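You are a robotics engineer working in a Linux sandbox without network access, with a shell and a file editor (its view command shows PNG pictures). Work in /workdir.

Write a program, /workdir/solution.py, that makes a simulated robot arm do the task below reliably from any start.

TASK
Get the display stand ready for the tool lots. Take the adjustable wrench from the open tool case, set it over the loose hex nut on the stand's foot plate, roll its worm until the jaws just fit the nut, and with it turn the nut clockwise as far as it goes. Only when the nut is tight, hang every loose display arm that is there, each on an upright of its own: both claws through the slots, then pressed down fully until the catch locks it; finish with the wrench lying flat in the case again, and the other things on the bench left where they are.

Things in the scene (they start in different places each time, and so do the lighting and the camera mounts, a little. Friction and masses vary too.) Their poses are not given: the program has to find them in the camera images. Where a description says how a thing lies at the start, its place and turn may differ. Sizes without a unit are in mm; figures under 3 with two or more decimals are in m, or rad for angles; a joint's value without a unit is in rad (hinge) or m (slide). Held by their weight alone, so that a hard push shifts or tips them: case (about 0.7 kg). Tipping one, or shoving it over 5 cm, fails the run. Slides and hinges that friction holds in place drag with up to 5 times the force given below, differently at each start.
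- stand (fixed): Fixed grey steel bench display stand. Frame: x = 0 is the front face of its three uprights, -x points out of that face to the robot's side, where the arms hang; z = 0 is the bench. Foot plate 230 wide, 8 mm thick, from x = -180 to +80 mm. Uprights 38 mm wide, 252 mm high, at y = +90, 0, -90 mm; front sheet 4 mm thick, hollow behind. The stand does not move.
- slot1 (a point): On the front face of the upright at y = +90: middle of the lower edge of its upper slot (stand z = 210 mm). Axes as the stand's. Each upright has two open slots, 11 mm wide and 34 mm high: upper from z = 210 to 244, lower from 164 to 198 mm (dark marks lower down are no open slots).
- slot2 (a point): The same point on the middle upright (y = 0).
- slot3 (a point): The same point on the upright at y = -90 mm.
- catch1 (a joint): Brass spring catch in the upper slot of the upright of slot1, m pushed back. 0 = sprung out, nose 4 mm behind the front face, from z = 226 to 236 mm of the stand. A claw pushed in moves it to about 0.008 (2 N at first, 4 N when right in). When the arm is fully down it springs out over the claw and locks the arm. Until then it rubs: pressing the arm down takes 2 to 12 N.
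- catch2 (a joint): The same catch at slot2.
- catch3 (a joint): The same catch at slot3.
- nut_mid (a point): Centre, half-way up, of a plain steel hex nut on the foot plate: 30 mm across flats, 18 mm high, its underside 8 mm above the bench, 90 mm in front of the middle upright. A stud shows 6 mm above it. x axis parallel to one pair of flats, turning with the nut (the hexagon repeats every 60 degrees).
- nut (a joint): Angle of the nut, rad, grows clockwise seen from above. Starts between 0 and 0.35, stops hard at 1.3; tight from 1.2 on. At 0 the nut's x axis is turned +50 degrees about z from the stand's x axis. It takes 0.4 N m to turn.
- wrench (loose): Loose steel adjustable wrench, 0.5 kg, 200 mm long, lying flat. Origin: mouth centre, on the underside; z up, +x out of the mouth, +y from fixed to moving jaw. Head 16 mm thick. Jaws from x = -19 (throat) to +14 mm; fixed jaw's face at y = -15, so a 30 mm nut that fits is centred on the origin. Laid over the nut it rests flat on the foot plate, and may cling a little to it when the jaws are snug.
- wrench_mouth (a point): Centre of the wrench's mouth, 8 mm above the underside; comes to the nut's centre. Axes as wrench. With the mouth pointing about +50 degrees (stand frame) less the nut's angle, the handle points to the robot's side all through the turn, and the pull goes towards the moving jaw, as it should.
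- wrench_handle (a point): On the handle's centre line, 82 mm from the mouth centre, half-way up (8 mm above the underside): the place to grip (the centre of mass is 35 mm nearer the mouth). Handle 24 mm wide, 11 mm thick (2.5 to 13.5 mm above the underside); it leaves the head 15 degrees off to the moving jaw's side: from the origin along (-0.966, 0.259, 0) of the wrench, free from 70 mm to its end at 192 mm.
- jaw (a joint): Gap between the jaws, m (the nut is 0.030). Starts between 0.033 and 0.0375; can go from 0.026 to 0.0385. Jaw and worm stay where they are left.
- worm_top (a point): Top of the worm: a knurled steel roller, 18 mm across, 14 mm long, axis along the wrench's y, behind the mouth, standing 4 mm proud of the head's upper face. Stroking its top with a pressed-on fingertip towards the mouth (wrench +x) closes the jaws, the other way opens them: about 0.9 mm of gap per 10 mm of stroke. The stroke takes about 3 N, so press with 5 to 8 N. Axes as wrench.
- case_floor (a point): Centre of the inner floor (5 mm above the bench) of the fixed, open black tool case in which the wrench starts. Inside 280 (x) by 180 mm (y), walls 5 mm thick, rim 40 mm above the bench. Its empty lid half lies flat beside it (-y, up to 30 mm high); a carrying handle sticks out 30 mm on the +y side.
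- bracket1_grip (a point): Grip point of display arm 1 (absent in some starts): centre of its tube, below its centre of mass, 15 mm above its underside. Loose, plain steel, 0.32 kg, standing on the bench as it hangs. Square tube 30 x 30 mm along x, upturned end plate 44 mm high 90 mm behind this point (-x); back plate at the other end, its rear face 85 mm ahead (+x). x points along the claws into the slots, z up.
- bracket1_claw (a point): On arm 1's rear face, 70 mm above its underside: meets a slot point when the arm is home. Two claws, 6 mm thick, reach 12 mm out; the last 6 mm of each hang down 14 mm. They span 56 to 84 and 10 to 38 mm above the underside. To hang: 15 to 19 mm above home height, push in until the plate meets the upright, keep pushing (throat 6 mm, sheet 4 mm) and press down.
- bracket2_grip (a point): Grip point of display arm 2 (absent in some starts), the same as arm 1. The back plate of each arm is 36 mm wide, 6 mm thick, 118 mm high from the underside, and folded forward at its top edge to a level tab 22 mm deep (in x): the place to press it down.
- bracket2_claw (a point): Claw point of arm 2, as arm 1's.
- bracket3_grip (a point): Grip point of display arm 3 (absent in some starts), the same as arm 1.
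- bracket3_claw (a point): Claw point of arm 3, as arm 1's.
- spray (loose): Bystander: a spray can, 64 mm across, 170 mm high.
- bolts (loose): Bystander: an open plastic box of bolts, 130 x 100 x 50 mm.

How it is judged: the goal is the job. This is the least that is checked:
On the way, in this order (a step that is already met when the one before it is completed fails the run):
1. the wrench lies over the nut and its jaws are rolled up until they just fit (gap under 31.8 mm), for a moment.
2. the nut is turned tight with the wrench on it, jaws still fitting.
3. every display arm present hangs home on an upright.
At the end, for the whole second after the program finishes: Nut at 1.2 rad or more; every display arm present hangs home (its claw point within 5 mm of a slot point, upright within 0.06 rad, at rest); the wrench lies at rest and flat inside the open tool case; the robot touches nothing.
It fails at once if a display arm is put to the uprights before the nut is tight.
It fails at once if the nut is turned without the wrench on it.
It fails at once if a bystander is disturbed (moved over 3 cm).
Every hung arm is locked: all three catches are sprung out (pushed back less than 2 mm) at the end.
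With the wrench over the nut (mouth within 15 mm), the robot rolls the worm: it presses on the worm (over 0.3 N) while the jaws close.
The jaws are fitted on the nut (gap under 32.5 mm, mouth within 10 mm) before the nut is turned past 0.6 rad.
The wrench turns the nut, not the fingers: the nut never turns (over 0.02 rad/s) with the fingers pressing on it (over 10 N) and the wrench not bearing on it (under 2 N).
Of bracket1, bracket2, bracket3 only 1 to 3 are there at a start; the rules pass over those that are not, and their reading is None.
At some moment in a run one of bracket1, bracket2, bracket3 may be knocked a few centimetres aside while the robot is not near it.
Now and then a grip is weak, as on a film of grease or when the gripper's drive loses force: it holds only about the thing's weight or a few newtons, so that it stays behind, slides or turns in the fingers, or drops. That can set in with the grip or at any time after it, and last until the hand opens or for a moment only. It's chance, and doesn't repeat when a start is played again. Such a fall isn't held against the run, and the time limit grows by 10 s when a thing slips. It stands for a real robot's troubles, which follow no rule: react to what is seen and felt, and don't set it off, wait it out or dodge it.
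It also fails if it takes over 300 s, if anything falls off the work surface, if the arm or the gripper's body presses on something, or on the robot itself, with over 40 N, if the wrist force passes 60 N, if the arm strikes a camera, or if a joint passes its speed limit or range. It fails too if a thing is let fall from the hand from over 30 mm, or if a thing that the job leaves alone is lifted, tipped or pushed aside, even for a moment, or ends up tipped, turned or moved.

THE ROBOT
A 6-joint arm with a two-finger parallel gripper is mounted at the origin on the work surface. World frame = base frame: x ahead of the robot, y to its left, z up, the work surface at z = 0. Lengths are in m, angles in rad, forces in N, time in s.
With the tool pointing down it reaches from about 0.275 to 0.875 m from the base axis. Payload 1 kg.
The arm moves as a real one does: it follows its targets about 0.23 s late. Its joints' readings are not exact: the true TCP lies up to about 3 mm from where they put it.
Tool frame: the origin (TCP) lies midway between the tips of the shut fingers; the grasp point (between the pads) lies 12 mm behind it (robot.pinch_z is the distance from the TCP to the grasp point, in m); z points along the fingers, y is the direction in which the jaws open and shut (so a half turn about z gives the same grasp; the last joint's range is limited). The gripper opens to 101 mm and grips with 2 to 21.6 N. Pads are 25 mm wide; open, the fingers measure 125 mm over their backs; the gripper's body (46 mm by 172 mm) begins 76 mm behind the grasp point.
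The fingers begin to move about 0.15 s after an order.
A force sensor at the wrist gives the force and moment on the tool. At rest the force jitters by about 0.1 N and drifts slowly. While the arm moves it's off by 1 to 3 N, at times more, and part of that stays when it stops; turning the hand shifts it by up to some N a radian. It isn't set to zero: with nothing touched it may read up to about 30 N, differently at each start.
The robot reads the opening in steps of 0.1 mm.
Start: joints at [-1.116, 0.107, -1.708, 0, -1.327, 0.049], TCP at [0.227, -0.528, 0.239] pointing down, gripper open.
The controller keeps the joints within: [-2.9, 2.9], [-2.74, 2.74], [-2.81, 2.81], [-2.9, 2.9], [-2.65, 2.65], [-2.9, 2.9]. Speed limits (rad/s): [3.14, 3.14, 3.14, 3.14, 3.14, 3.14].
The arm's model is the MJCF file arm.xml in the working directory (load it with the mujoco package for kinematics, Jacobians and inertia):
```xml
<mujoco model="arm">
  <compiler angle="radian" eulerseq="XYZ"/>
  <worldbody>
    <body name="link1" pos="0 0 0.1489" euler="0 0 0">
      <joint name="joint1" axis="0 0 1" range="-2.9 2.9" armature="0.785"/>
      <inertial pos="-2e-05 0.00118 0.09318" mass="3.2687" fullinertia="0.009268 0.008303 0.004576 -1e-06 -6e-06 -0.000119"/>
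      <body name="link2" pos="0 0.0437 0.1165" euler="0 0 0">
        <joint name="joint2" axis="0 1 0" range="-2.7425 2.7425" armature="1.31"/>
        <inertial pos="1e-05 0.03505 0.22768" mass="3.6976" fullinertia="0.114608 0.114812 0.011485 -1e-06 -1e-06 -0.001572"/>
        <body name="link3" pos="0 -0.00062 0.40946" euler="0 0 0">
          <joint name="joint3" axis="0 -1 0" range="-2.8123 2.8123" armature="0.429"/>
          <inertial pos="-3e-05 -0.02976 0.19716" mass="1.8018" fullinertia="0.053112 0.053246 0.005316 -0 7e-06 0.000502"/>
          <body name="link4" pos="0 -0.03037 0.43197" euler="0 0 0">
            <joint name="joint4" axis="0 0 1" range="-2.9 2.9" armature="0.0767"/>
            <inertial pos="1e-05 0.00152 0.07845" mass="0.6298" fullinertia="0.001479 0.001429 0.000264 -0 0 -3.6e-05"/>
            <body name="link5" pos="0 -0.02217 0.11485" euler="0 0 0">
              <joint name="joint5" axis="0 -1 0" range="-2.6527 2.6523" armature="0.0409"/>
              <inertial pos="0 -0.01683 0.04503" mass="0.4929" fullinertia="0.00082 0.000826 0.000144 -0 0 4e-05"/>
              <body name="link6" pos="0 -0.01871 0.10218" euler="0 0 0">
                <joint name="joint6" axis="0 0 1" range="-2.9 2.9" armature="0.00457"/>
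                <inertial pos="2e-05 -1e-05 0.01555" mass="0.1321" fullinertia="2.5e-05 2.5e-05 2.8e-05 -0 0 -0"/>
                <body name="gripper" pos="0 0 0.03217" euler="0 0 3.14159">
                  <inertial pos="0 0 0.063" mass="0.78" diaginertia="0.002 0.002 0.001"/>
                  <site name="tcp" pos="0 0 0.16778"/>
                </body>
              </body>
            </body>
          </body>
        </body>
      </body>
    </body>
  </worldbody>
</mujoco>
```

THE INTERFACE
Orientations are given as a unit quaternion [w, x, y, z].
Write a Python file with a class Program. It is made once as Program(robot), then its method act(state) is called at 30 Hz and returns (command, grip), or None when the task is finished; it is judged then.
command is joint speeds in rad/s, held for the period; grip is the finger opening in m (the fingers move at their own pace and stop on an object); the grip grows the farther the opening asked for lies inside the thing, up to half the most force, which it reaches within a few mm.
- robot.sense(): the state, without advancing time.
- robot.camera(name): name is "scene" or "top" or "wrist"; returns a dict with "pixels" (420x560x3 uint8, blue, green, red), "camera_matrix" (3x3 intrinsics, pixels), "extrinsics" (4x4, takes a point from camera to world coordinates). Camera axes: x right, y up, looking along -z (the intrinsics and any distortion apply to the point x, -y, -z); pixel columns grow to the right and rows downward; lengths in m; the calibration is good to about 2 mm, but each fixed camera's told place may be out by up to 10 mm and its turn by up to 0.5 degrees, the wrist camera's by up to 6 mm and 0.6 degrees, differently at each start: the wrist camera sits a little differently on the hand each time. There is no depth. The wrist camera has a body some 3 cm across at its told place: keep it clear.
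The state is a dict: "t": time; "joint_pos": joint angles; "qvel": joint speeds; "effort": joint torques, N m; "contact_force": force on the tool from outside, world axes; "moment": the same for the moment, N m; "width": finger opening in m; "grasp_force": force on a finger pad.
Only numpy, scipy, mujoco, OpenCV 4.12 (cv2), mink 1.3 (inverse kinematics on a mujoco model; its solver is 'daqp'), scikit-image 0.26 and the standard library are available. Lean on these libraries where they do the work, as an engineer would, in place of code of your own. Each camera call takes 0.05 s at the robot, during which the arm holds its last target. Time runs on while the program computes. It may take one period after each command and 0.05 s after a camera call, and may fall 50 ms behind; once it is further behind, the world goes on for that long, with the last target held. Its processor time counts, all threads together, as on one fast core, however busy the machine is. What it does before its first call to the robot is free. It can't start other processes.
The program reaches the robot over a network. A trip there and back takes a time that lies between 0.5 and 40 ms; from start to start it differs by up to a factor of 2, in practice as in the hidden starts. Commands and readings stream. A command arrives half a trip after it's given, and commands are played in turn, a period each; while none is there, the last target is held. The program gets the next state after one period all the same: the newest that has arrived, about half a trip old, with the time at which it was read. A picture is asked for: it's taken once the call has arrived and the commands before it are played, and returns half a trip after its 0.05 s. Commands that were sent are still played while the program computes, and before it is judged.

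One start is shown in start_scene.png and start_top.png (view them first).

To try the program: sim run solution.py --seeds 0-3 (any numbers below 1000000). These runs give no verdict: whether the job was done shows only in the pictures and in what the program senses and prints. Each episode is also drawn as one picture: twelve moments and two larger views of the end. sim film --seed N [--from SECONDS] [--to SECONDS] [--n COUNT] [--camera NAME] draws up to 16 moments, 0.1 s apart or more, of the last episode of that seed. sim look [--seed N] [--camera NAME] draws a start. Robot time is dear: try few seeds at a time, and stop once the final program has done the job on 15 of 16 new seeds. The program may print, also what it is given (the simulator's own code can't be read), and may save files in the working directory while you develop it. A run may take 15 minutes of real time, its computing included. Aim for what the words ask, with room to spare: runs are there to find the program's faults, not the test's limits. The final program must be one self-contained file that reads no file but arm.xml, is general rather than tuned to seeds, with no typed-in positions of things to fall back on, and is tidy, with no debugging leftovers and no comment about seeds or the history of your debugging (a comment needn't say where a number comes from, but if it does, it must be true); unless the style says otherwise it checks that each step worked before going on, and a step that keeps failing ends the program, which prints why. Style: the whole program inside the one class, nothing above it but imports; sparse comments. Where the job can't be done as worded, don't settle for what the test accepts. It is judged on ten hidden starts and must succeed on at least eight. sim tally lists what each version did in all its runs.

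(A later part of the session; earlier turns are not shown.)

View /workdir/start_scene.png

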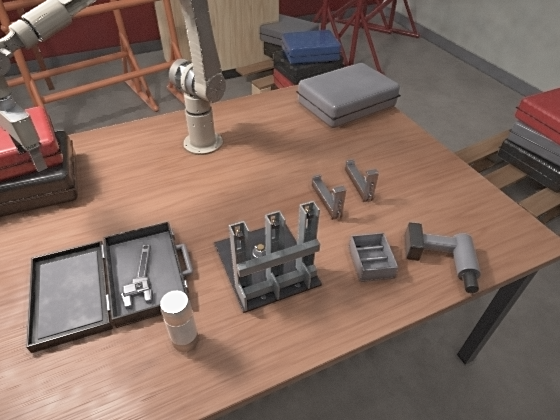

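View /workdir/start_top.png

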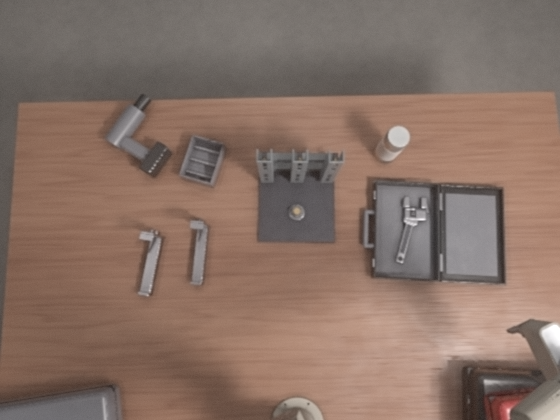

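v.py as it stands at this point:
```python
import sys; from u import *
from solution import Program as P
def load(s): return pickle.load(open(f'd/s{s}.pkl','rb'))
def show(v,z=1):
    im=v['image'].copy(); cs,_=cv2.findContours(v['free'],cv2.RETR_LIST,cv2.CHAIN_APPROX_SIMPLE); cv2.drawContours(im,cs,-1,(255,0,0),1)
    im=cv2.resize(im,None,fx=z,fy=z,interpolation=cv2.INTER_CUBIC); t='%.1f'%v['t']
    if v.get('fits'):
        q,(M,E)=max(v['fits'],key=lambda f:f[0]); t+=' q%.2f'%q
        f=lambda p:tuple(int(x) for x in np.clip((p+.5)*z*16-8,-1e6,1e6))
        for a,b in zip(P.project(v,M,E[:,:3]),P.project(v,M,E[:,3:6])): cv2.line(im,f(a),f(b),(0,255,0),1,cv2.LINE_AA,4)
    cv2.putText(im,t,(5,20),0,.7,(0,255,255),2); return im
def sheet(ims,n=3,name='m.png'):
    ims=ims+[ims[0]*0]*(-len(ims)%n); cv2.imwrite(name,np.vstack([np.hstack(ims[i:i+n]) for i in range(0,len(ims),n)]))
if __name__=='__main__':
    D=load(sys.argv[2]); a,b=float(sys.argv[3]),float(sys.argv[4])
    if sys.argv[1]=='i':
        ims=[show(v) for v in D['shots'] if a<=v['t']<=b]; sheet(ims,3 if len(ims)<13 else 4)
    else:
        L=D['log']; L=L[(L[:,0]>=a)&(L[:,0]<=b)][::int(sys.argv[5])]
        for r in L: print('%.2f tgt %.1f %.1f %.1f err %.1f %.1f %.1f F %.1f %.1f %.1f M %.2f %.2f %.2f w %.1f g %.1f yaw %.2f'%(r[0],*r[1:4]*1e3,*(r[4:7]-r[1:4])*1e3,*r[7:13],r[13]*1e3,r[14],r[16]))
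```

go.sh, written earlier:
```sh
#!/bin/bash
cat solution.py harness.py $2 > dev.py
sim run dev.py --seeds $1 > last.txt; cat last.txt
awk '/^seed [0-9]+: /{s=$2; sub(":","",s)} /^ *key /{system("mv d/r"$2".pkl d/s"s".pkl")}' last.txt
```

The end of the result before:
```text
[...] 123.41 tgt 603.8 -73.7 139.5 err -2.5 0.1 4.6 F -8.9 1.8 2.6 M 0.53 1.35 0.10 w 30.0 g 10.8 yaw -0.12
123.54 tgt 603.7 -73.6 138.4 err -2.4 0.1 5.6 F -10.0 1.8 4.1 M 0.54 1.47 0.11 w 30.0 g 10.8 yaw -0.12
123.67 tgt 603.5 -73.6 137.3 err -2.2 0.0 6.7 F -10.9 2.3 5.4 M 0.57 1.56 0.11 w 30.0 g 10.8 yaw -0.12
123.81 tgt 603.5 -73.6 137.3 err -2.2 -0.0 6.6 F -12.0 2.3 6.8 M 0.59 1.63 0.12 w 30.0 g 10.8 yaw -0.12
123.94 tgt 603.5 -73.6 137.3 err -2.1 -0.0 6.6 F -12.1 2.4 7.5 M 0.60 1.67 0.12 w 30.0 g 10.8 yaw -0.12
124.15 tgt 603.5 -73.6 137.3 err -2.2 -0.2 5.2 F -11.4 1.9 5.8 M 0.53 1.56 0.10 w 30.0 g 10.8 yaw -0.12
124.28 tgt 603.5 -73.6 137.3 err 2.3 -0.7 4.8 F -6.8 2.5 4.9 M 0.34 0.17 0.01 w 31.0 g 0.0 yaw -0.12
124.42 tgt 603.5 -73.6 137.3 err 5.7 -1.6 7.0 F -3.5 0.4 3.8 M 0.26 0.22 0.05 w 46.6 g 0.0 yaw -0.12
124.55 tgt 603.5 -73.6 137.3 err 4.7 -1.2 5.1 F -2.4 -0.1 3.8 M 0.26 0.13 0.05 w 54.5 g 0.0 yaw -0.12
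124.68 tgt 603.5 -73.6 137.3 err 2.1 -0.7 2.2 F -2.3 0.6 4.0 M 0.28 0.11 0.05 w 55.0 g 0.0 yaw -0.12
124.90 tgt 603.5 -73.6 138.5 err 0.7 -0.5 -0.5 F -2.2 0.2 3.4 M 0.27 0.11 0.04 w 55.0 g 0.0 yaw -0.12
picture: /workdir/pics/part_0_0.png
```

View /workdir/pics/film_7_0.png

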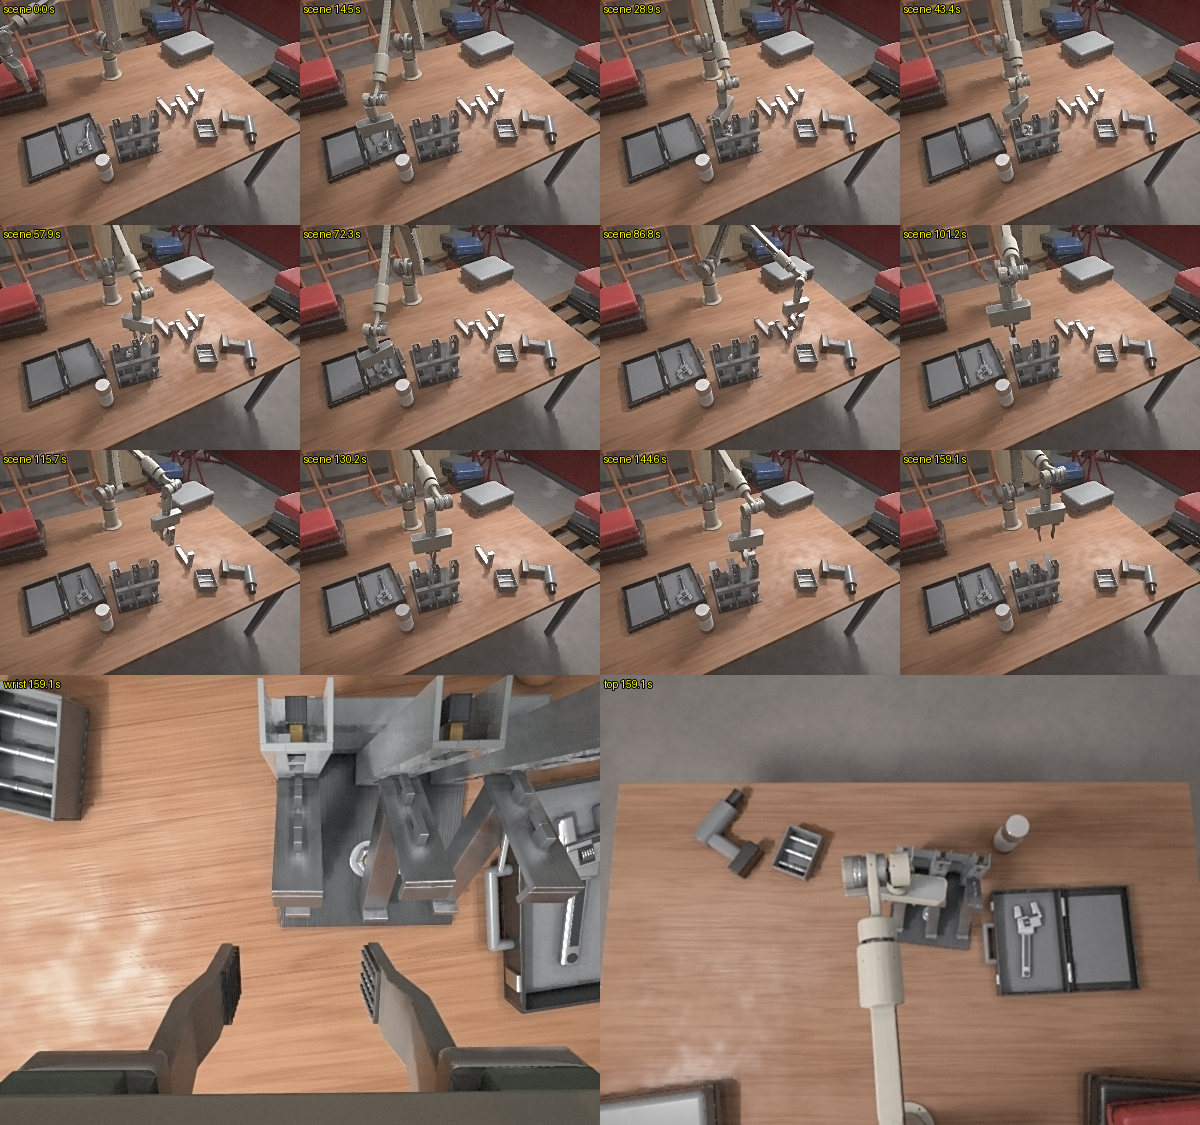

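```bash
cd /workdir; cat > t5.py <<'E'
from v import *
D=load(0); S=D['shots']; p=P.__new__(P); St=D['stand']; ims=[]
def edges(tw=18,tx0=63,tx1=85,hw=15,ex=-90):
    return np.vstack([p.flat([(50, hw),(-82, hw)], 30,1), p.flat([(-82, -hw), (50, -hw)], 30,1),
                          p.flat([(tx0,-tw),(tx1,-tw),(tx1,-5)], 118, 1, 5),p.flat([(tx1,5),(tx1,tw),(tx0,tw)], 118, 1, 5),
                          p.flat([(ex, 15), (ex, -15)], 44, 1, 4)])
for t in (82.3,83.8,108.8,110.4,134.8,136.3):
    v=min(S,key=lambda v:abs(v['t']-t)); M=v['fits'][-1][1][0]; W=p.level(v['pose']@M); W[2,3]=St[2,3]
    v['image']=v['image'].astype(np.float32)
    u=dict(v,image=np.dstack([p.unwooden(v['image'])]*3))
    sg=[.015,.005,.001,.002,.002,.05]
    A,q=p.locate(u,W,edges(),sg,(50,30,20,10,6,4)); E=edges(); E[:,6]=0
    B,q2=p.locate(v,A,E,sg,(4,3,2.5)); print(q,q2,A[:3,3],B[:3,3],p.yaw(B))
    v['fits']=[(q2,(np.linalg.inv(v['pose'])@B,E))]; v['image']=v['image'].astype(np.uint8); ims.append(show(v,3)[:1200,650:1050]); 
ims.append(cv2.resize(u['image'].astype(np.uint8)*2,None,fx=3,fy=3)[:1200,650:1050])
sheet(ims,7)
E
python t5.py
cat > x1.py <<'E'
class Program(Program):
    def job(s):
        yield from s.survey(); yield from s.calibrate()
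        y=-.09
        arm=s.arms.pop(int(np.argmin([a[0, 3] for a in s.arms])))
        yield from s.rise(0.2); s.grip=.055
        E=np.vstack([s.flat([(50, 15),(-82, 15)], 30,1), s.flat([(-82, -15), (50, -15)], 30,1),s.flat([(63,-18),(85,-18),(85,-5)], 118, 1, 5),s.flat([(85,5),(85,18),(63,18)], 118, 1, 5),s.flat([(-90, 15), (-90, -15)], 44, 1, 4)])
        arm[2,3]=s.stand[2,3]
        for z in (.2,.1):
            yield from s.move(s.level(arm) @ s.hand(-0.02, 0, z), settle=0.6)
            v=s.shoot(); u=dict(v,image=np.dstack([s.unwooden(v['image'])]*3)); sg=[.015,.005,.001,.002,.002,.05]
            arm,q=s.locate(u,arm,E,sg,(50,30,20,10,6,4)); arm,q=s.locate(v,arm,E*[1,1,1,1,1,1,0],sg,(4,3,2.5)); s.say(f'{q} {arm[:3,3]}')
        arm=s.level(arm); arm[2,3]=s.stand[2,3]
        yield from s.move(arm@s.hand(.03,0,.06),settle=.3)
        yield from s.move(arm@s.hand(.03,0,.0035),.05,settle=.6); yield from s.tare(); s.shoot()
        for x in (.035,.04,.045,.05):
            yield from s.move(arm@s.hand(x,0,.0035),.01,settle=.6); s.shoot(); s.say(f'{x} {s.force()}')
        yield from s.fingers(0); s.shoot()
        s.held=np.linalg.inv(s.hand(.04,0,.0035))
        yield from s.rise(.16,.1,.5); s.shoot()
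        before=lambda x,y: s.stand @ s.at(-0.085 - x, y, 0.157) @ np.linalg.inv(s.held)
        yield from s.move(before(0.05, 0.15), 0.2)
        yield from s.move(before(0.03, y), 0.2)
        yield from s.move(before(0.022, y), settle=0.7)
        s.shoot(); yield from s.tare(); ahead=s.stand[:3,0]
        yield from s.probe(ahead, 0.04, 8, 0.012)
        yield from s.wait(0.3)
        s.say(f"in {(np.linalg.inv(s.stand) @ s.tool() @ s.held)[:3, 3]} {s.force()}"); s.shoot()
        for i in range(100):
            dx = np.clip((9 + s.force() @ ahead) * 12e-4, -0.006, 0.006)
            yield from s.step(s.shifted(s.target, (ahead * dx - s.UP * 0.008) * s.DT))
            if s.force()[2] > 16: break
        yield from s.wait(0.3)
        s.say(f"down {(np.linalg.inv(s.stand) @ s.tool() @ s.held)[:3, 3]} {s.force()}"); s.shoot()
        yield from s.relax()
        yield from s.fingers(0.055); s.shoot()
        yield from s.move(s.shifted(s.target,-.015*ahead))
        yield from s.rise(0.29, settle=0.5); s.shoot()
        s.grip = 0
        yield from s.move(s.stand @ s.hand(-0.013, y, 0.28), settle=0.6)
        yield from s.tare()
        yield from s.probe(-s.UP, 0.04, 22, .015)
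        yield from s.wait(0.3)
        s.say(f"pressed {(np.linalg.inv(s.stand) @ s.tool())[:3, 3]} {s.force()}")
        yield from s.rise(0.29)
        yield from s.move(s.stand @ s.hand(-0.05, y, 0.275), settle=0.5); s.shoot()
E
cp d/s0.pkl d/s0full.pkl; cp m.png m2.png; ./go.sh 0 x1.py; python v.py i 0 15 100
```

View /workdir/m2.png

View /workdir/m.png

```text
1.0 0.7045454545454546 [ 0.4633  0.4122 -0.0009] [ 0.4631  0.4122 -0.0017] -0.09087394415153958
0.9772727272727273 0.75 [ 0.4633  0.4127 -0.0012] [ 0.463   0.4124 -0.0016] -0.09289887787092148
1.0 0.75 [ 0.4477  0.1956 -0.0007] [ 0.4472  0.1955 -0.0014] 0.09059154543466762
0.9722222222222222 0.7777777777777778 [ 0.4477  0.1958 -0.0016] [ 0.4471  0.1956 -0.0027] 0.08953748745379757
1.0 0.7045454545454546 [ 0.5318  0.2914 -0.0009] [ 0.5316  0.2914 -0.0017] -0.07284750191123371
0.9772727272727273 0.6818181818181818 [ 0.5317  0.2917 -0.0012] [ 0.5314  0.2915 -0.0016] -0.07503852566375803
seed 0: ran (47.56 s, 1.27 s of it while the program computed)
  peaks (forces smoothed over 0.04 s; joint_speed as a share of its limit): {'wrist_N': 19.84, 'joint_speed': 0.69}
  printed:
    key 237774116
      0.0 s  stand 0.94 [ 0.586 -0.072] -0.10
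      0.0 s  wrench 0.52 [ 0.589 -0.342] -0.02
      0.0 s  case 0.62 [ 0.5043 -0.3373] 0.06
      0.0 s  arm 0.93 [0.506 0.188] 0.08
      0.0 s  arm 0.93 [0.538 0.292] -0.10
      0.0 s  arm 0.90 [0.47  0.416] -0.10
      0.0 s  arm 0.60 [ 0.574 -0.164] -0.10
      0.0 s  arm 0.59 [0.598 0.024] -0.16
     10.6 s  calibrated 0.94 [  1.8289  -3.9412  -1.2444   0.4142  -1.0064 -18.2109  -3.0603   1.2968  -0.7823   6.6351  -7.7845 -13.883 ] nut 0.02
     14.7 s  0.6590909090909091 [ 0.4631  0.4126 -0.0016]
     16.0 s  0.6818181818181818 [ 0.4632  0.4123 -0.0018]
     20.0 s  0.035 [0.334  0.3177 0.0043]
     21.2 s  0.04 [-0.2317  0.1431 -0.0001]
     22.3 s  0.045 [-1.4562  0.6412 -0.5702]
     23.5 s  0.05 [-1.3896  0.0252 -0.586 ]
     33.4 s  in [-0.0832 -0.0902  0.1576] [-9.2832  1.9787  4.0735]
     37.1 s  down [-0.0824 -0.0905  0.1401] [-10.3941   2.0482  13.4851]
     44.6 s  pressed [-0.0123 -0.0903  0.2572] [-7.286   2.0265 18.0349]
seed 0 drawn, picture: /workdir/pics/film_8_0.png
1 run
```

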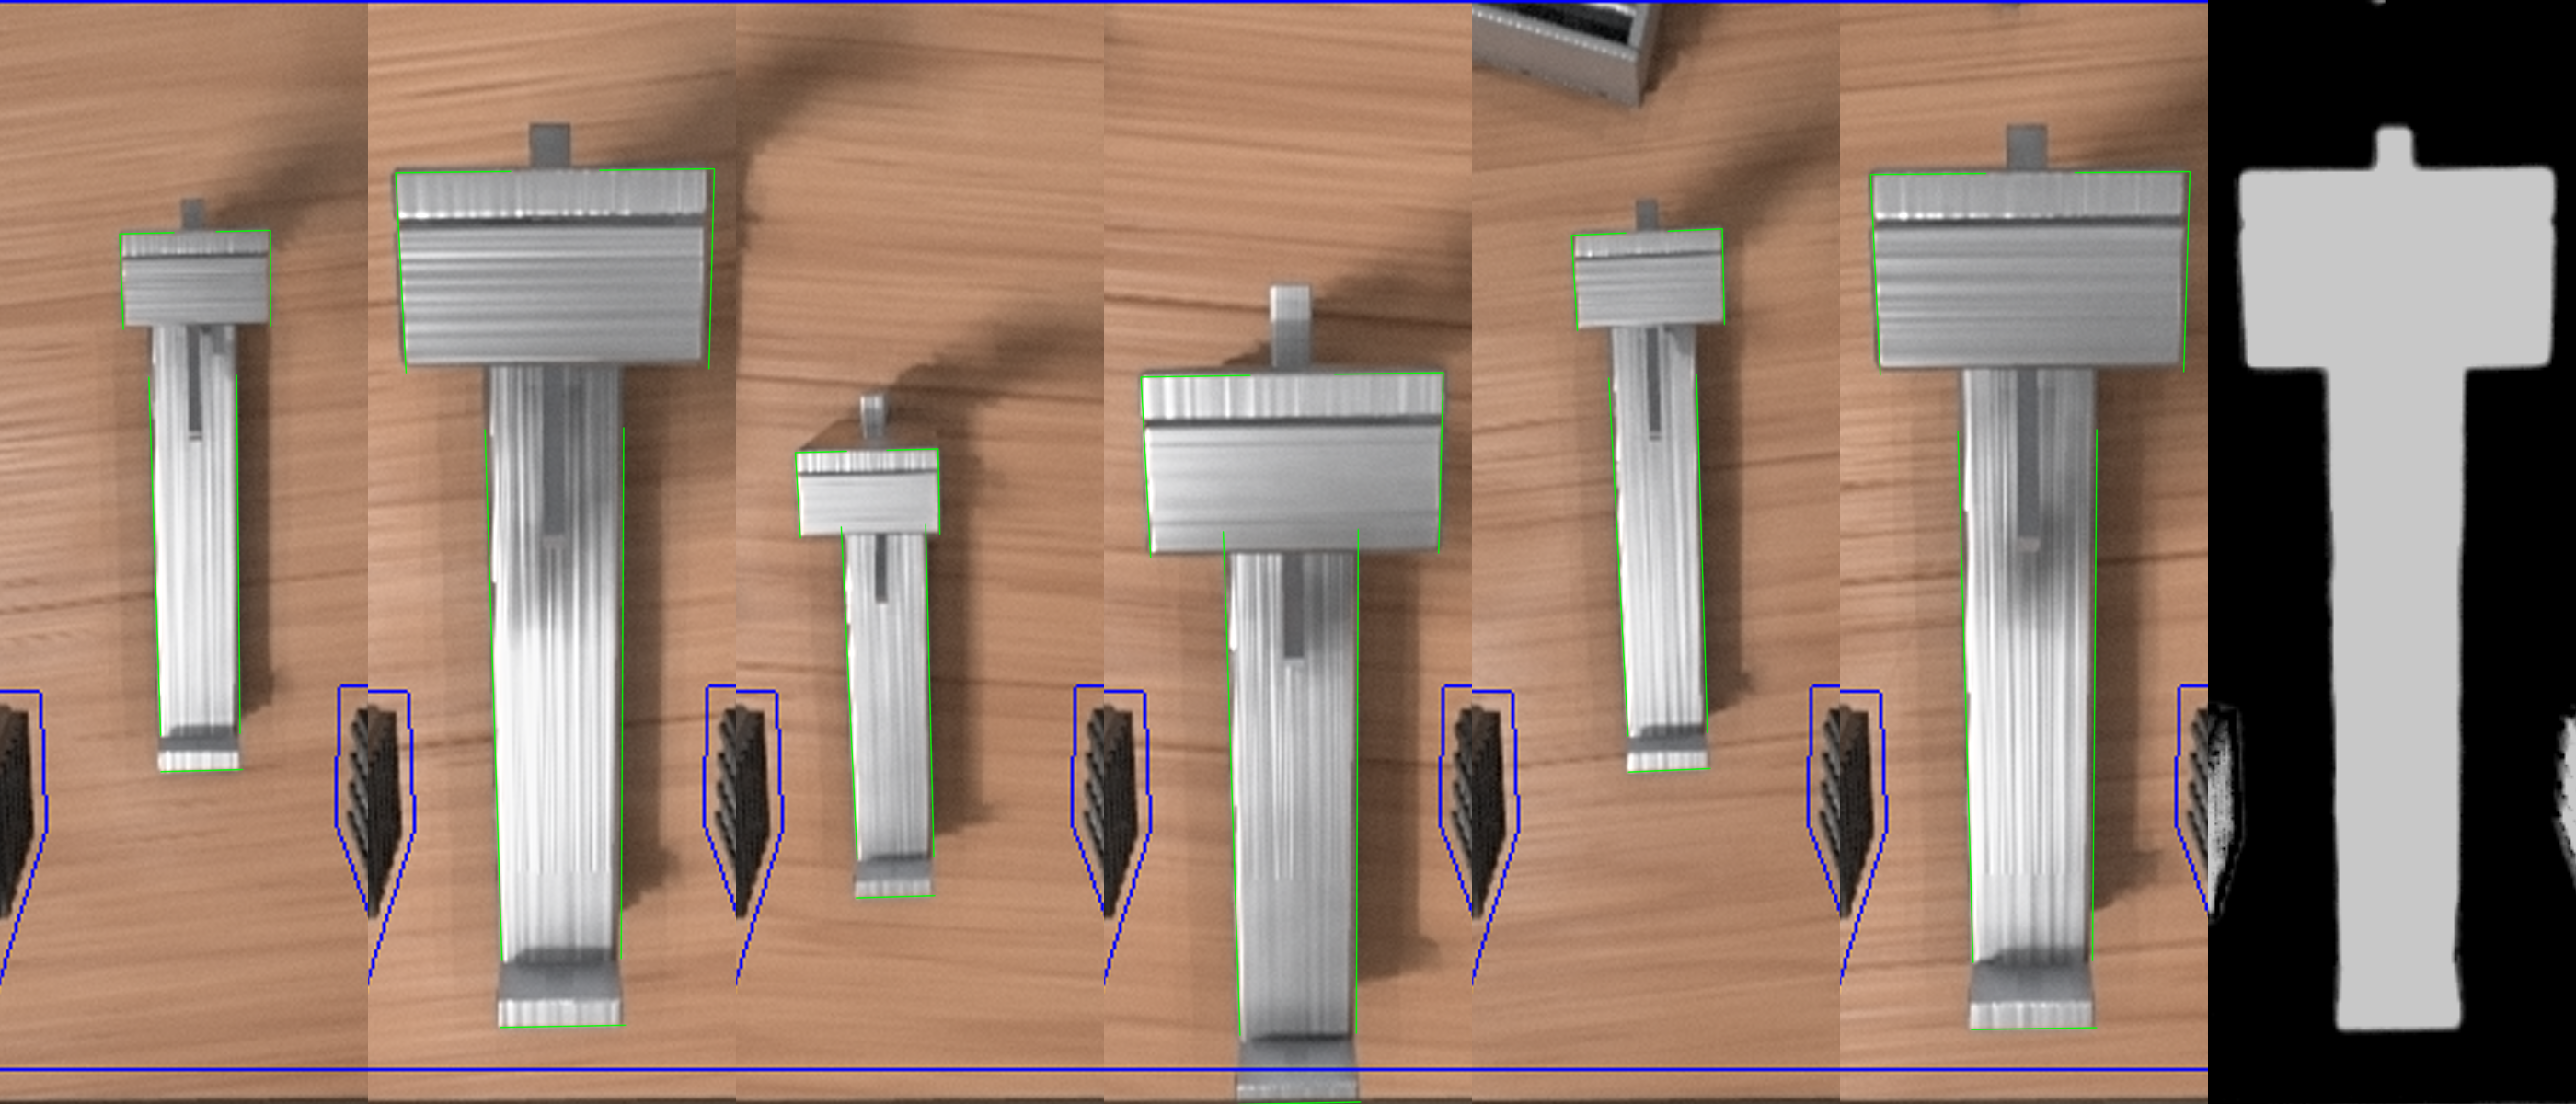

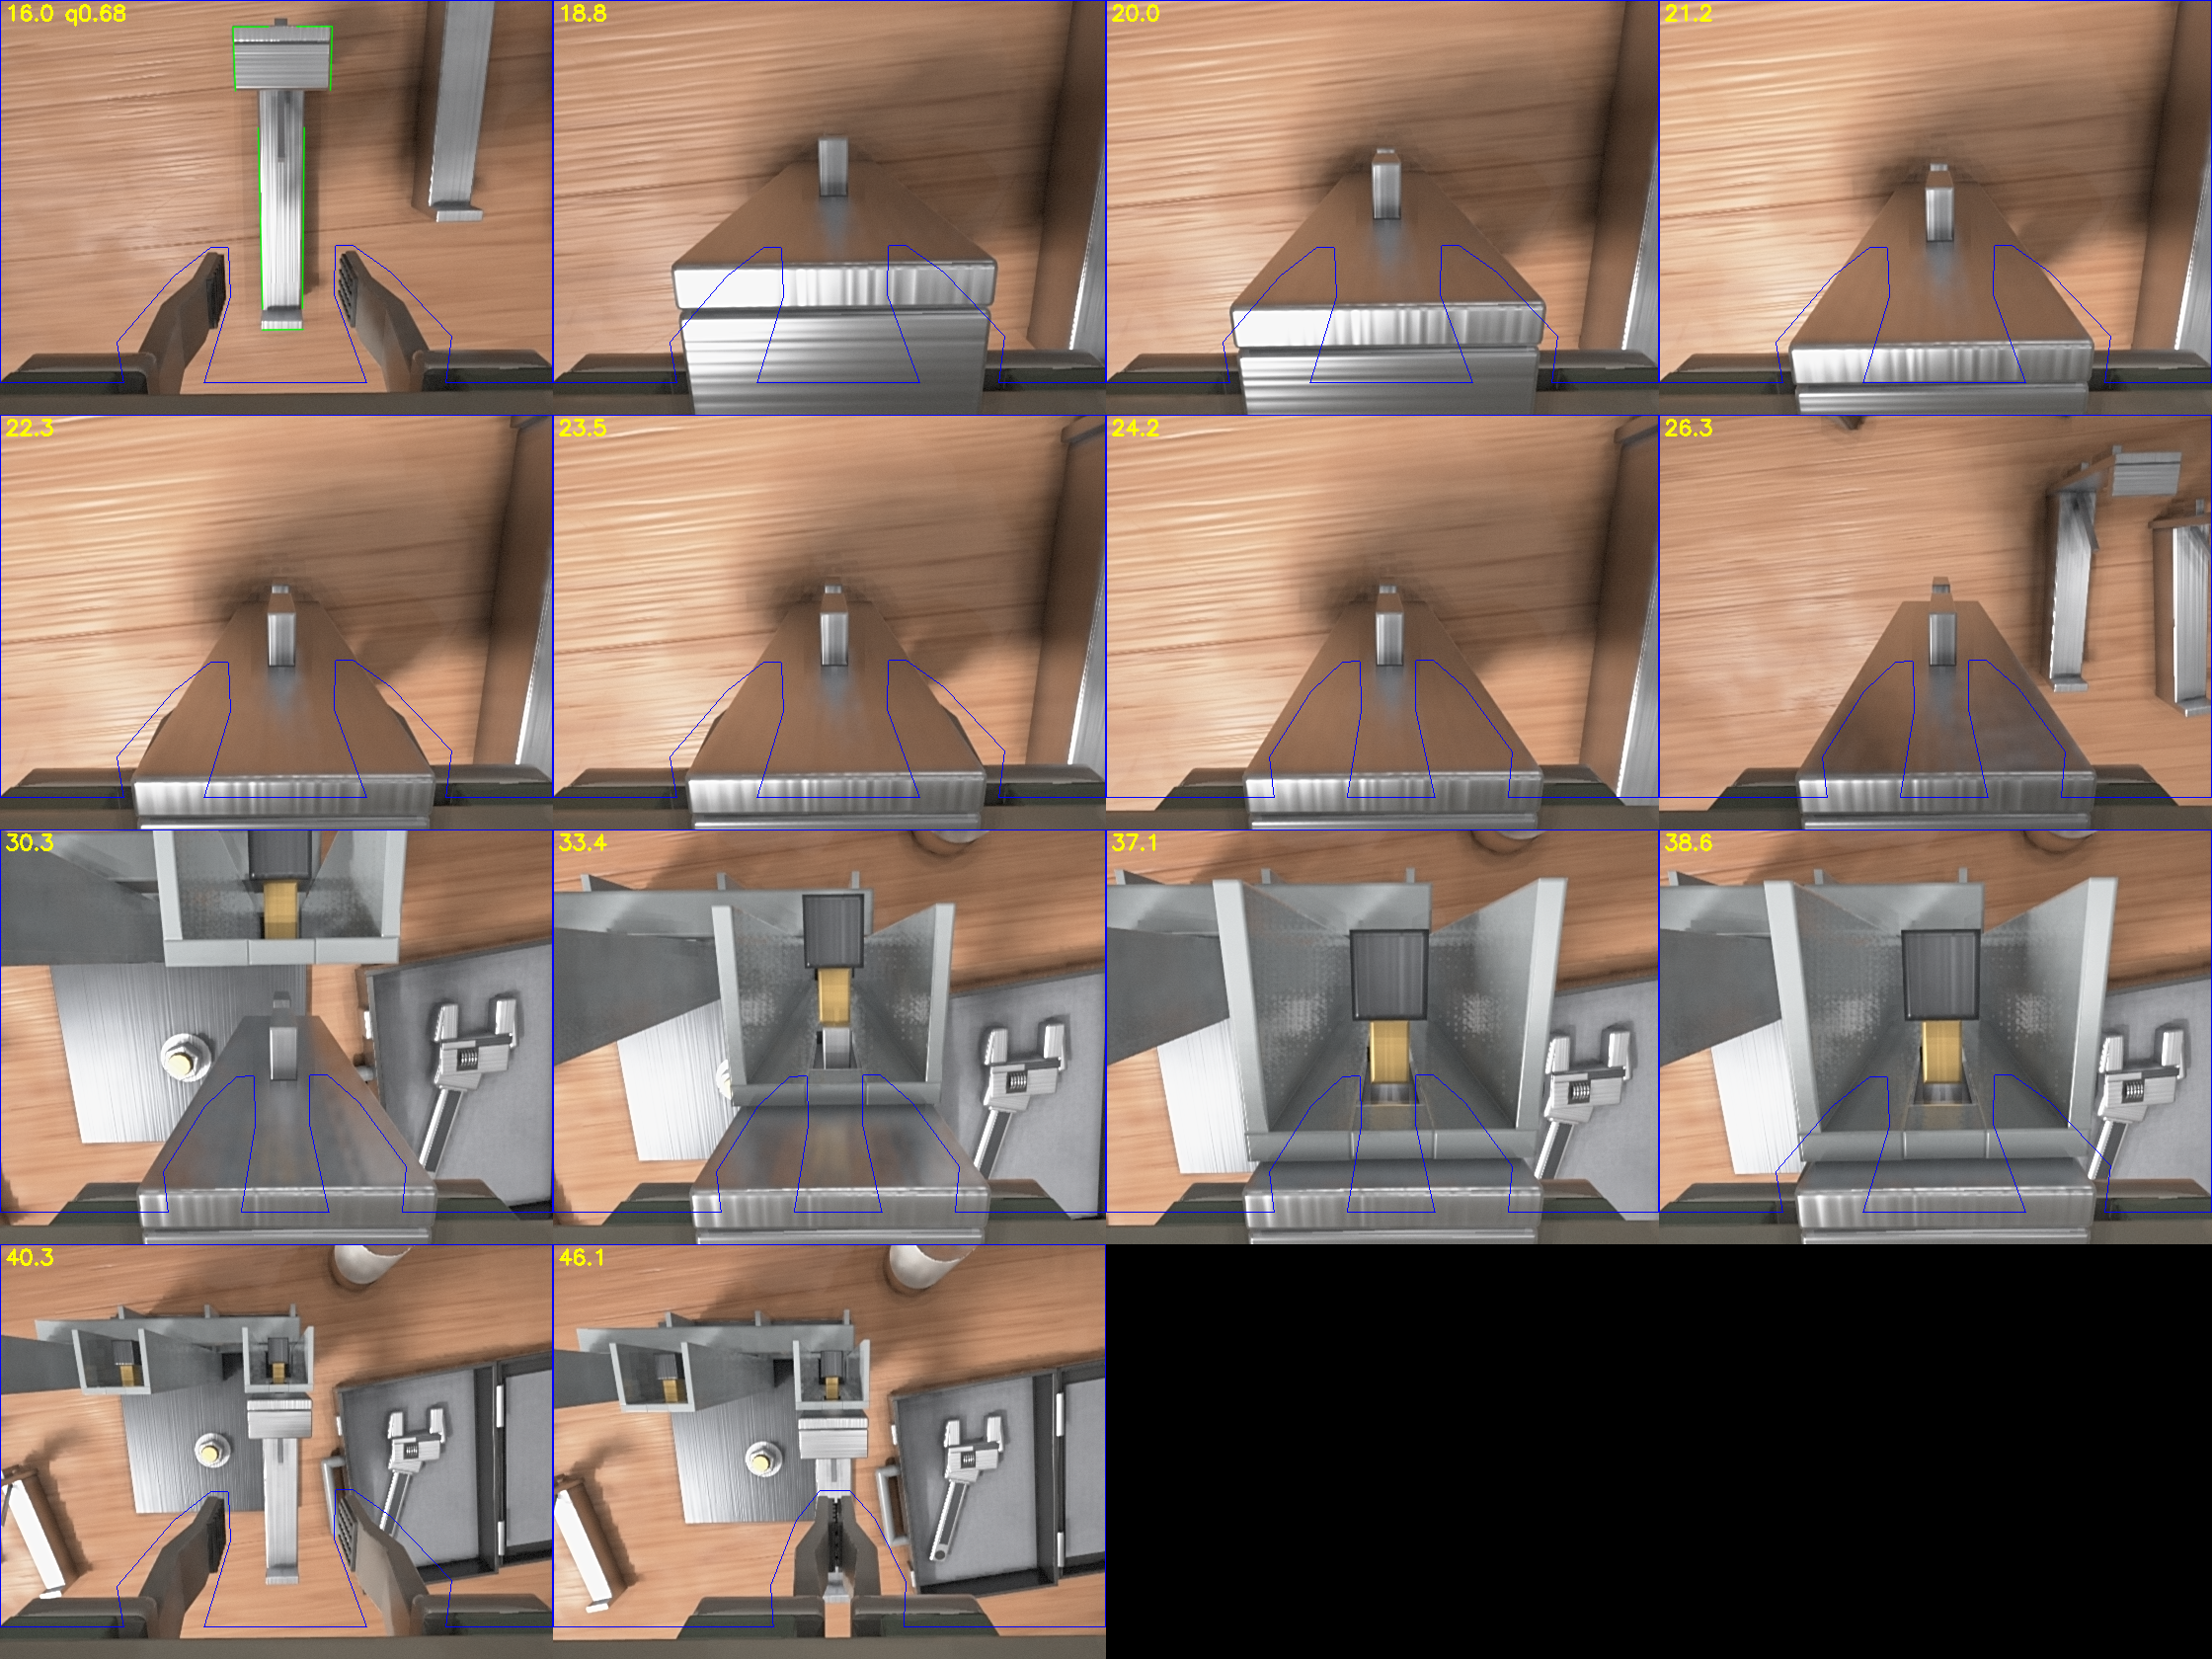

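```bash
cd /workdir; cp d/s0.pkl d/s0x.pkl; python v.py l 0 30.3 37.5 5; cat > t6.py <<'E'
from v import *
D=load('0x'); S=D['shots']; p=P.__new__(P); St=D['stand']; ims=[]
E=np.vstack([p.flat([(80,-17.7),(85,-17.7),(85,17.7),(80,17.7)],117.7,0,4),p.flat([(85,-3),(97,-3),(97,3),(85,3)],84,0,3)]+[p.path([(85,y,40),(85,y,114)],0,10) for y in(-18,18)])
G=p.at(.042,0,.015)
for t in (22.3,24.2,26.3,30.3,33.4,37.1):
    v=min(S,key=lambda v:abs(v['t']-t)); v['image']=v['image'].astype(np.float32); v['free'][:]=1
    for dz in (0,.003,-.004):
      W=v['tool']@np.linalg.inv(p.hand(.042,0,.0035+dz))@G
      A,q=p.locate(v,W,E-[.042,0,.015,.042,0,.015,0],[.002,.0005,.003,.003,.015,.005],(24,16,10,6,4)); A=A@np.linalg.inv(G)
      H=np.linalg.inv(A)@v['tool']; print(t,q,H[:3,3]*1000,H[2,0],H[2,1])
    v['fits']=[(q,(np.linalg.inv(v['pose'])@A,E))]; v['image']=v['image'].astype(np.uint8); ims.append(show(v))
sheet(ims)
E
python t6.py
```

View /workdir/m.png

```text
30.31 tgt 589.7 -162.6 159.2 err -0.0 0.1 -0.0 F 0.2 0.3 -2.9 M 0.22 -0.16 0.02 w 30.0 g 10.8 yaw -0.12
30.56 tgt 589.7 -162.6 159.2 err -0.0 0.0 -0.0 F -0.0 0.2 -3.0 M 0.23 -0.16 0.01 w 30.0 g 10.8 yaw -0.12
30.73 tgt 591.6 -162.8 159.2 err -2.0 0.2 -0.0 F 0.0 -0.1 -0.1 M 0.23 -0.15 0.02 w 30.0 g 10.8 yaw -0.12
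30.89 tgt 593.6 -163.1 159.2 err -3.0 0.2 -0.0 F -0.3 -0.2 0.2 M 0.23 -0.16 0.02 w 30.0 g 10.8 yaw -0.12
31.06 tgt 595.6 -163.3 159.2 err -3.3 0.1 -0.1 F -0.2 -0.3 -0.1 M 0.22 -0.16 0.02 w 30.0 g 10.8 yaw -0.12
31.23 tgt 597.6 -163.6 159.2 err -3.5 -0.1 -0.1 F 0.3 -0.1 -0.0 M 0.21 -0.16 0.02 w 30.0 g 10.8 yaw -0.12
31.39 tgt 599.6 -163.8 159.2 err -3.4 0.1 -0.1 F -0.3 -0.1 -0.0 M 0.22 -0.16 0.02 w 30.0 g 10.8 yaw -0.12
31.56 tgt 601.6 -164.0 159.2 err -3.4 0.3 -0.1 F -0.2 -0.2 0.0 M 0.22 -0.15 0.02 w 30.0 g 10.8 yaw -0.12
31.73 tgt 603.6 -164.3 159.2 err -3.4 0.4 -0.1 F -0.3 -0.1 -0.1 M 0.22 -0.16 0.03 w 30.0 g 10.8 yaw -0.12
31.89 tgt 605.6 -164.5 159.2 err -3.4 0.4 -0.1 F -0.0 -0.0 -0.2 M 0.22 -0.16 0.02 w 30.0 g 10.8 yaw -0.12
32.06 tgt 607.5 -164.7 159.2 err -3.4 0.4 -0.1 F -0.3 0.2 0.2 M 0.22 -0.15 0.02 w 30.0 g 10.8 yaw -0.12
32.23 tgt 609.5 -165.0 159.2 err -3.4 0.4 -0.1 F -0.3 -0.0 -0.1 M 0.23 -0.15 0.02 w 30.0 g 10.8 yaw -0.12
32.39 tgt 611.5 -165.2 159.2 err -4.5 0.6 -0.0 F -2.0 0.5 1.0 M 0.27 0.04 0.03 w 30.0 g 10.8 yaw -0.12
32.56 tgt 613.5 -165.4 159.2 err -4.4 0.5 -0.1 F -2.7 0.4 1.1 M 0.27 0.10 0.03 w 30.0 g 10.8 yaw -0.12
32.73 tgt 615.5 -165.7 159.2 err -4.2 0.5 -0.1 F -3.2 0.6 1.9 M 0.30 0.18 0.03 w 30.0 g 10.8 yaw -0.12
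32.89 tgt 617.5 -165.9 159.2 err -4.2 0.5 -0.1 F -4.1 0.5 1.8 M 0.31 0.25 0.04 w 30.0 g 10.8 yaw -0.12
33.06 tgt 616.3 -165.8 159.2 err -2.7 0.3 0.0 F -7.9 1.2 3.5 M 0.37 0.56 0.09 w 30.0 g 10.8 yaw -0.12
33.23 tgt 616.3 -165.8 159.2 err -3.0 0.3 0.2 F -9.3 1.6 4.3 M 0.40 0.73 0.11 w 30.0 g 10.8 yaw -0.12
33.39 tgt 616.3 -165.8 158.9 err -3.0 0.3 0.4 F -9.3 2.0 4.1 M 0.42 0.72 0.12 w 30.0 g 10.8 yaw -0.12
33.63 tgt 616.3 -165.8 157.6 err -3.0 0.3 1.7 F -9.0 1.6 3.7 M 0.40 0.71 0.11 w 30.0 g 10.8 yaw -0.12
33.80 tgt 616.3 -165.8 156.2 err -2.9 0.3 3.0 F -9.1 1.6 4.4 M 0.42 0.72 0.11 w 30.0 g 10.8 yaw -0.12
33.97 tgt 616.1 -165.7 154.9 err -2.6 0.2 4.3 F -10.4 1.5 5.3 M 0.43 0.75 0.12 w 30.0 g 10.8 yaw -0.12
34.13 tgt 615.8 -165.7 153.6 err -2.2 0.1 5.6 F -10.9 1.7 6.5 M 0.46 0.79 0.14 w 30.0 g 10.8 yaw -0.12
34.30 tgt 615.4 -165.7 152.2 err -1.8 -0.0 5.4 F -10.2 1.4 5.6 M 0.42 0.72 0.12 w 30.0 g 10.8 yaw -0.12
34.47 tgt 615.3 -165.7 150.9 err -1.6 -0.1 5.4 F -9.5 1.2 5.4 M 0.41 0.68 0.12 w 30.0 g 10.8 yaw -0.12
34.63 tgt 615.2 -165.6 149.6 err -1.4 -0.1 5.3 F -9.4 1.4 5.5 M 0.39 0.64 0.11 w 30.0 g 10.8 yaw -0.12
34.80 tgt 615.1 -165.6 148.2 err -1.4 -0.1 5.3 F -9.1 1.4 5.2 M 0.37 0.60 0.10 w 30.0 g 10.8 yaw -0.12
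34.97 tgt 615.1 -165.6 146.9 err -1.3 -0.1 5.2 F -8.8 0.9 4.9 M 0.38 0.59 0.10 w 30.0 g 10.8 yaw -0.12
35.13 tgt 615.2 -165.6 145.6 err -1.4 -0.1 5.2 F -8.5 1.0 4.9 M 0.38 0.58 0.10 w 30.0 g 10.8 yaw -0.12
35.30 tgt 615.1 -165.6 144.2 err -1.3 -0.1 5.2 F -9.5 1.1 5.4 M 0.38 0.58 0.10 w 30.0 g 10.8 yaw -0.12
35.47 tgt 615.1 -165.6 142.9 err -1.3 -0.1 5.2 F -9.5 0.7 5.3 M 0.37 0.58 0.10 w 30.0 g 10.8 yaw -0.12
35.63 tgt 615.1 -165.6 141.6 err -1.3 -0.1 5.1 F -9.0 1.0 5.1 M 0.38 0.57 0.10 w 30.0 g 10.8 yaw -0.12
35.80 tgt 615.1 -165.6 140.2 err -1.3 -0.1 5.1 F -9.0 1.1 4.9 M 0.38 0.57 0.10 w 30.0 g 10.8 yaw -0.12
35.97 tgt 615.0 -165.6 138.9 err -1.2 -0.0 5.0 F -9.0 1.1 5.4 M 0.40 0.51 0.16 w 30.0 g 10.8 yaw -0.12
36.13 tgt 615.0 -165.6 137.6 err -1.1 0.0 5.1 F -9.3 1.2 5.3 M 0.42 0.51 0.16 w 30.0 g 10.8 yaw -0.12
36.30 tgt 614.9 -165.6 136.2 err -1.0 -0.0 6.3 F -10.0 1.8 7.1 M 0.46 0.58 0.18 w 30.0 g 10.8 yaw -0.12
36.47 tgt 614.5 -165.6 134.9 err -0.6 -0.1 7.6 F -11.0 2.0 8.7 M 0.51 0.66 0.18 w 30.0 g 10.8 yaw -0.12
36.63 tgt 614.0 -165.5 133.6 err -0.0 -0.2 8.8 F -11.6 2.2 10.2 M 0.54 0.75 0.19 w 30.0 g 10.8 yaw -0.12
36.80 tgt 613.6 -165.5 132.5 err 0.5 -0.3 9.8 F -11.1 2.2 11.5 M 0.61 0.96 0.19 w 30.0 g 10.8 yaw -0.12
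36.97 tgt 613.6 -165.5 132.5 err 0.5 -0.3 9.8 F -10.6 2.3 12.8 M 0.65 1.15 0.18 w 30.0 g 10.8 yaw -0.12
37.22 tgt 613.6 -165.5 132.5 err 0.5 -0.3 9.8 F -10.6 2.2 13.6 M 0.67 1.20 0.18 w 30.0 g 10.8 yaw -0.12
37.38 tgt 613.6 -165.5 132.6 err 0.5 -0.3 9.7 F -10.7 2.1 13.6 M 0.68 1.21 0.18 w 30.0 g 10.8 yaw -0.12
22.3 0.7428571428571429 [42.7084 -0.5758  2.4002] 0.004865484469060836 -0.0015895338032969014
22.3 0.7428571428571429 [42.6664 -0.5738  2.4284] 0.00441738815414472 -0.001583401635466311
22.3 0.6285714285714286 [42.5583 -0.5689  2.4406] 0.002561699937900425 -0.0004002538251006589
24.2 0.7142857142857143 [42.133  -0.2931  3.7212] -0.00554883364881 -0.0003780222080741231
24.2 0.7142857142857143 [42.1515 -0.3129  3.7351] -0.005482553787500771 -0.00023285928529354806
24.2 0.8 [42.1649 -0.2968  3.6423] -0.005257024662371666 -0.00047003143062599817
26.3 0.8285714285714286 [42.8989 -0.3076  3.4391] 0.003248709825188631 -0.002772518778160149
26.3 0.8571428571428571 [42.8344 -0.2998  3.5387] 0.0022846587502896166 -0.0029190209839705336
26.3 0.7142857142857143 [42.8815 -0.3048  3.2592] 0.0033326439025817517 -0.0015625499838099704
30.3 0.8857142857142857 [42.9685 -0.3052  3.2665] 0.004583811417634799 -0.0027866887936616397
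30.3 0.8857142857142857 [42.9254 -0.3099  3.2991] 0.004116248608250757 -0.0027220238104933036
30.3 0.8571428571428571 [43.1714 -0.3257  2.954 ] 0.007595030031651271 -0.002254863122083421
33.4 0.5428571428571428 [41.8613 -0.1654  3.0593] -0.0021462321897273403 -0.0017796914057908713
33.4 0.5428571428571428 [41.7997 -0.1802  3.1414] -0.0030301248914415724 -0.001769837464836058
33.4 0.5428571428571428 [41.9388 -0.1653  2.9684] -0.0011369764568486455 -0.0018658137939720704
37.1 0.5142857142857142 [40.2978  0.0265  2.2487] -0.008114495765991289 -0.00044081765126119496
37.1 0.34285714285714286 [39.5461 -0.2055  3.5886] -0.020342705593852196 -0.0018329434733315923
37.1 0.6857142857142857 [40.3291 -0.1698  0.2431] 0.0025384456521556974 -0.0013185615269897272
```

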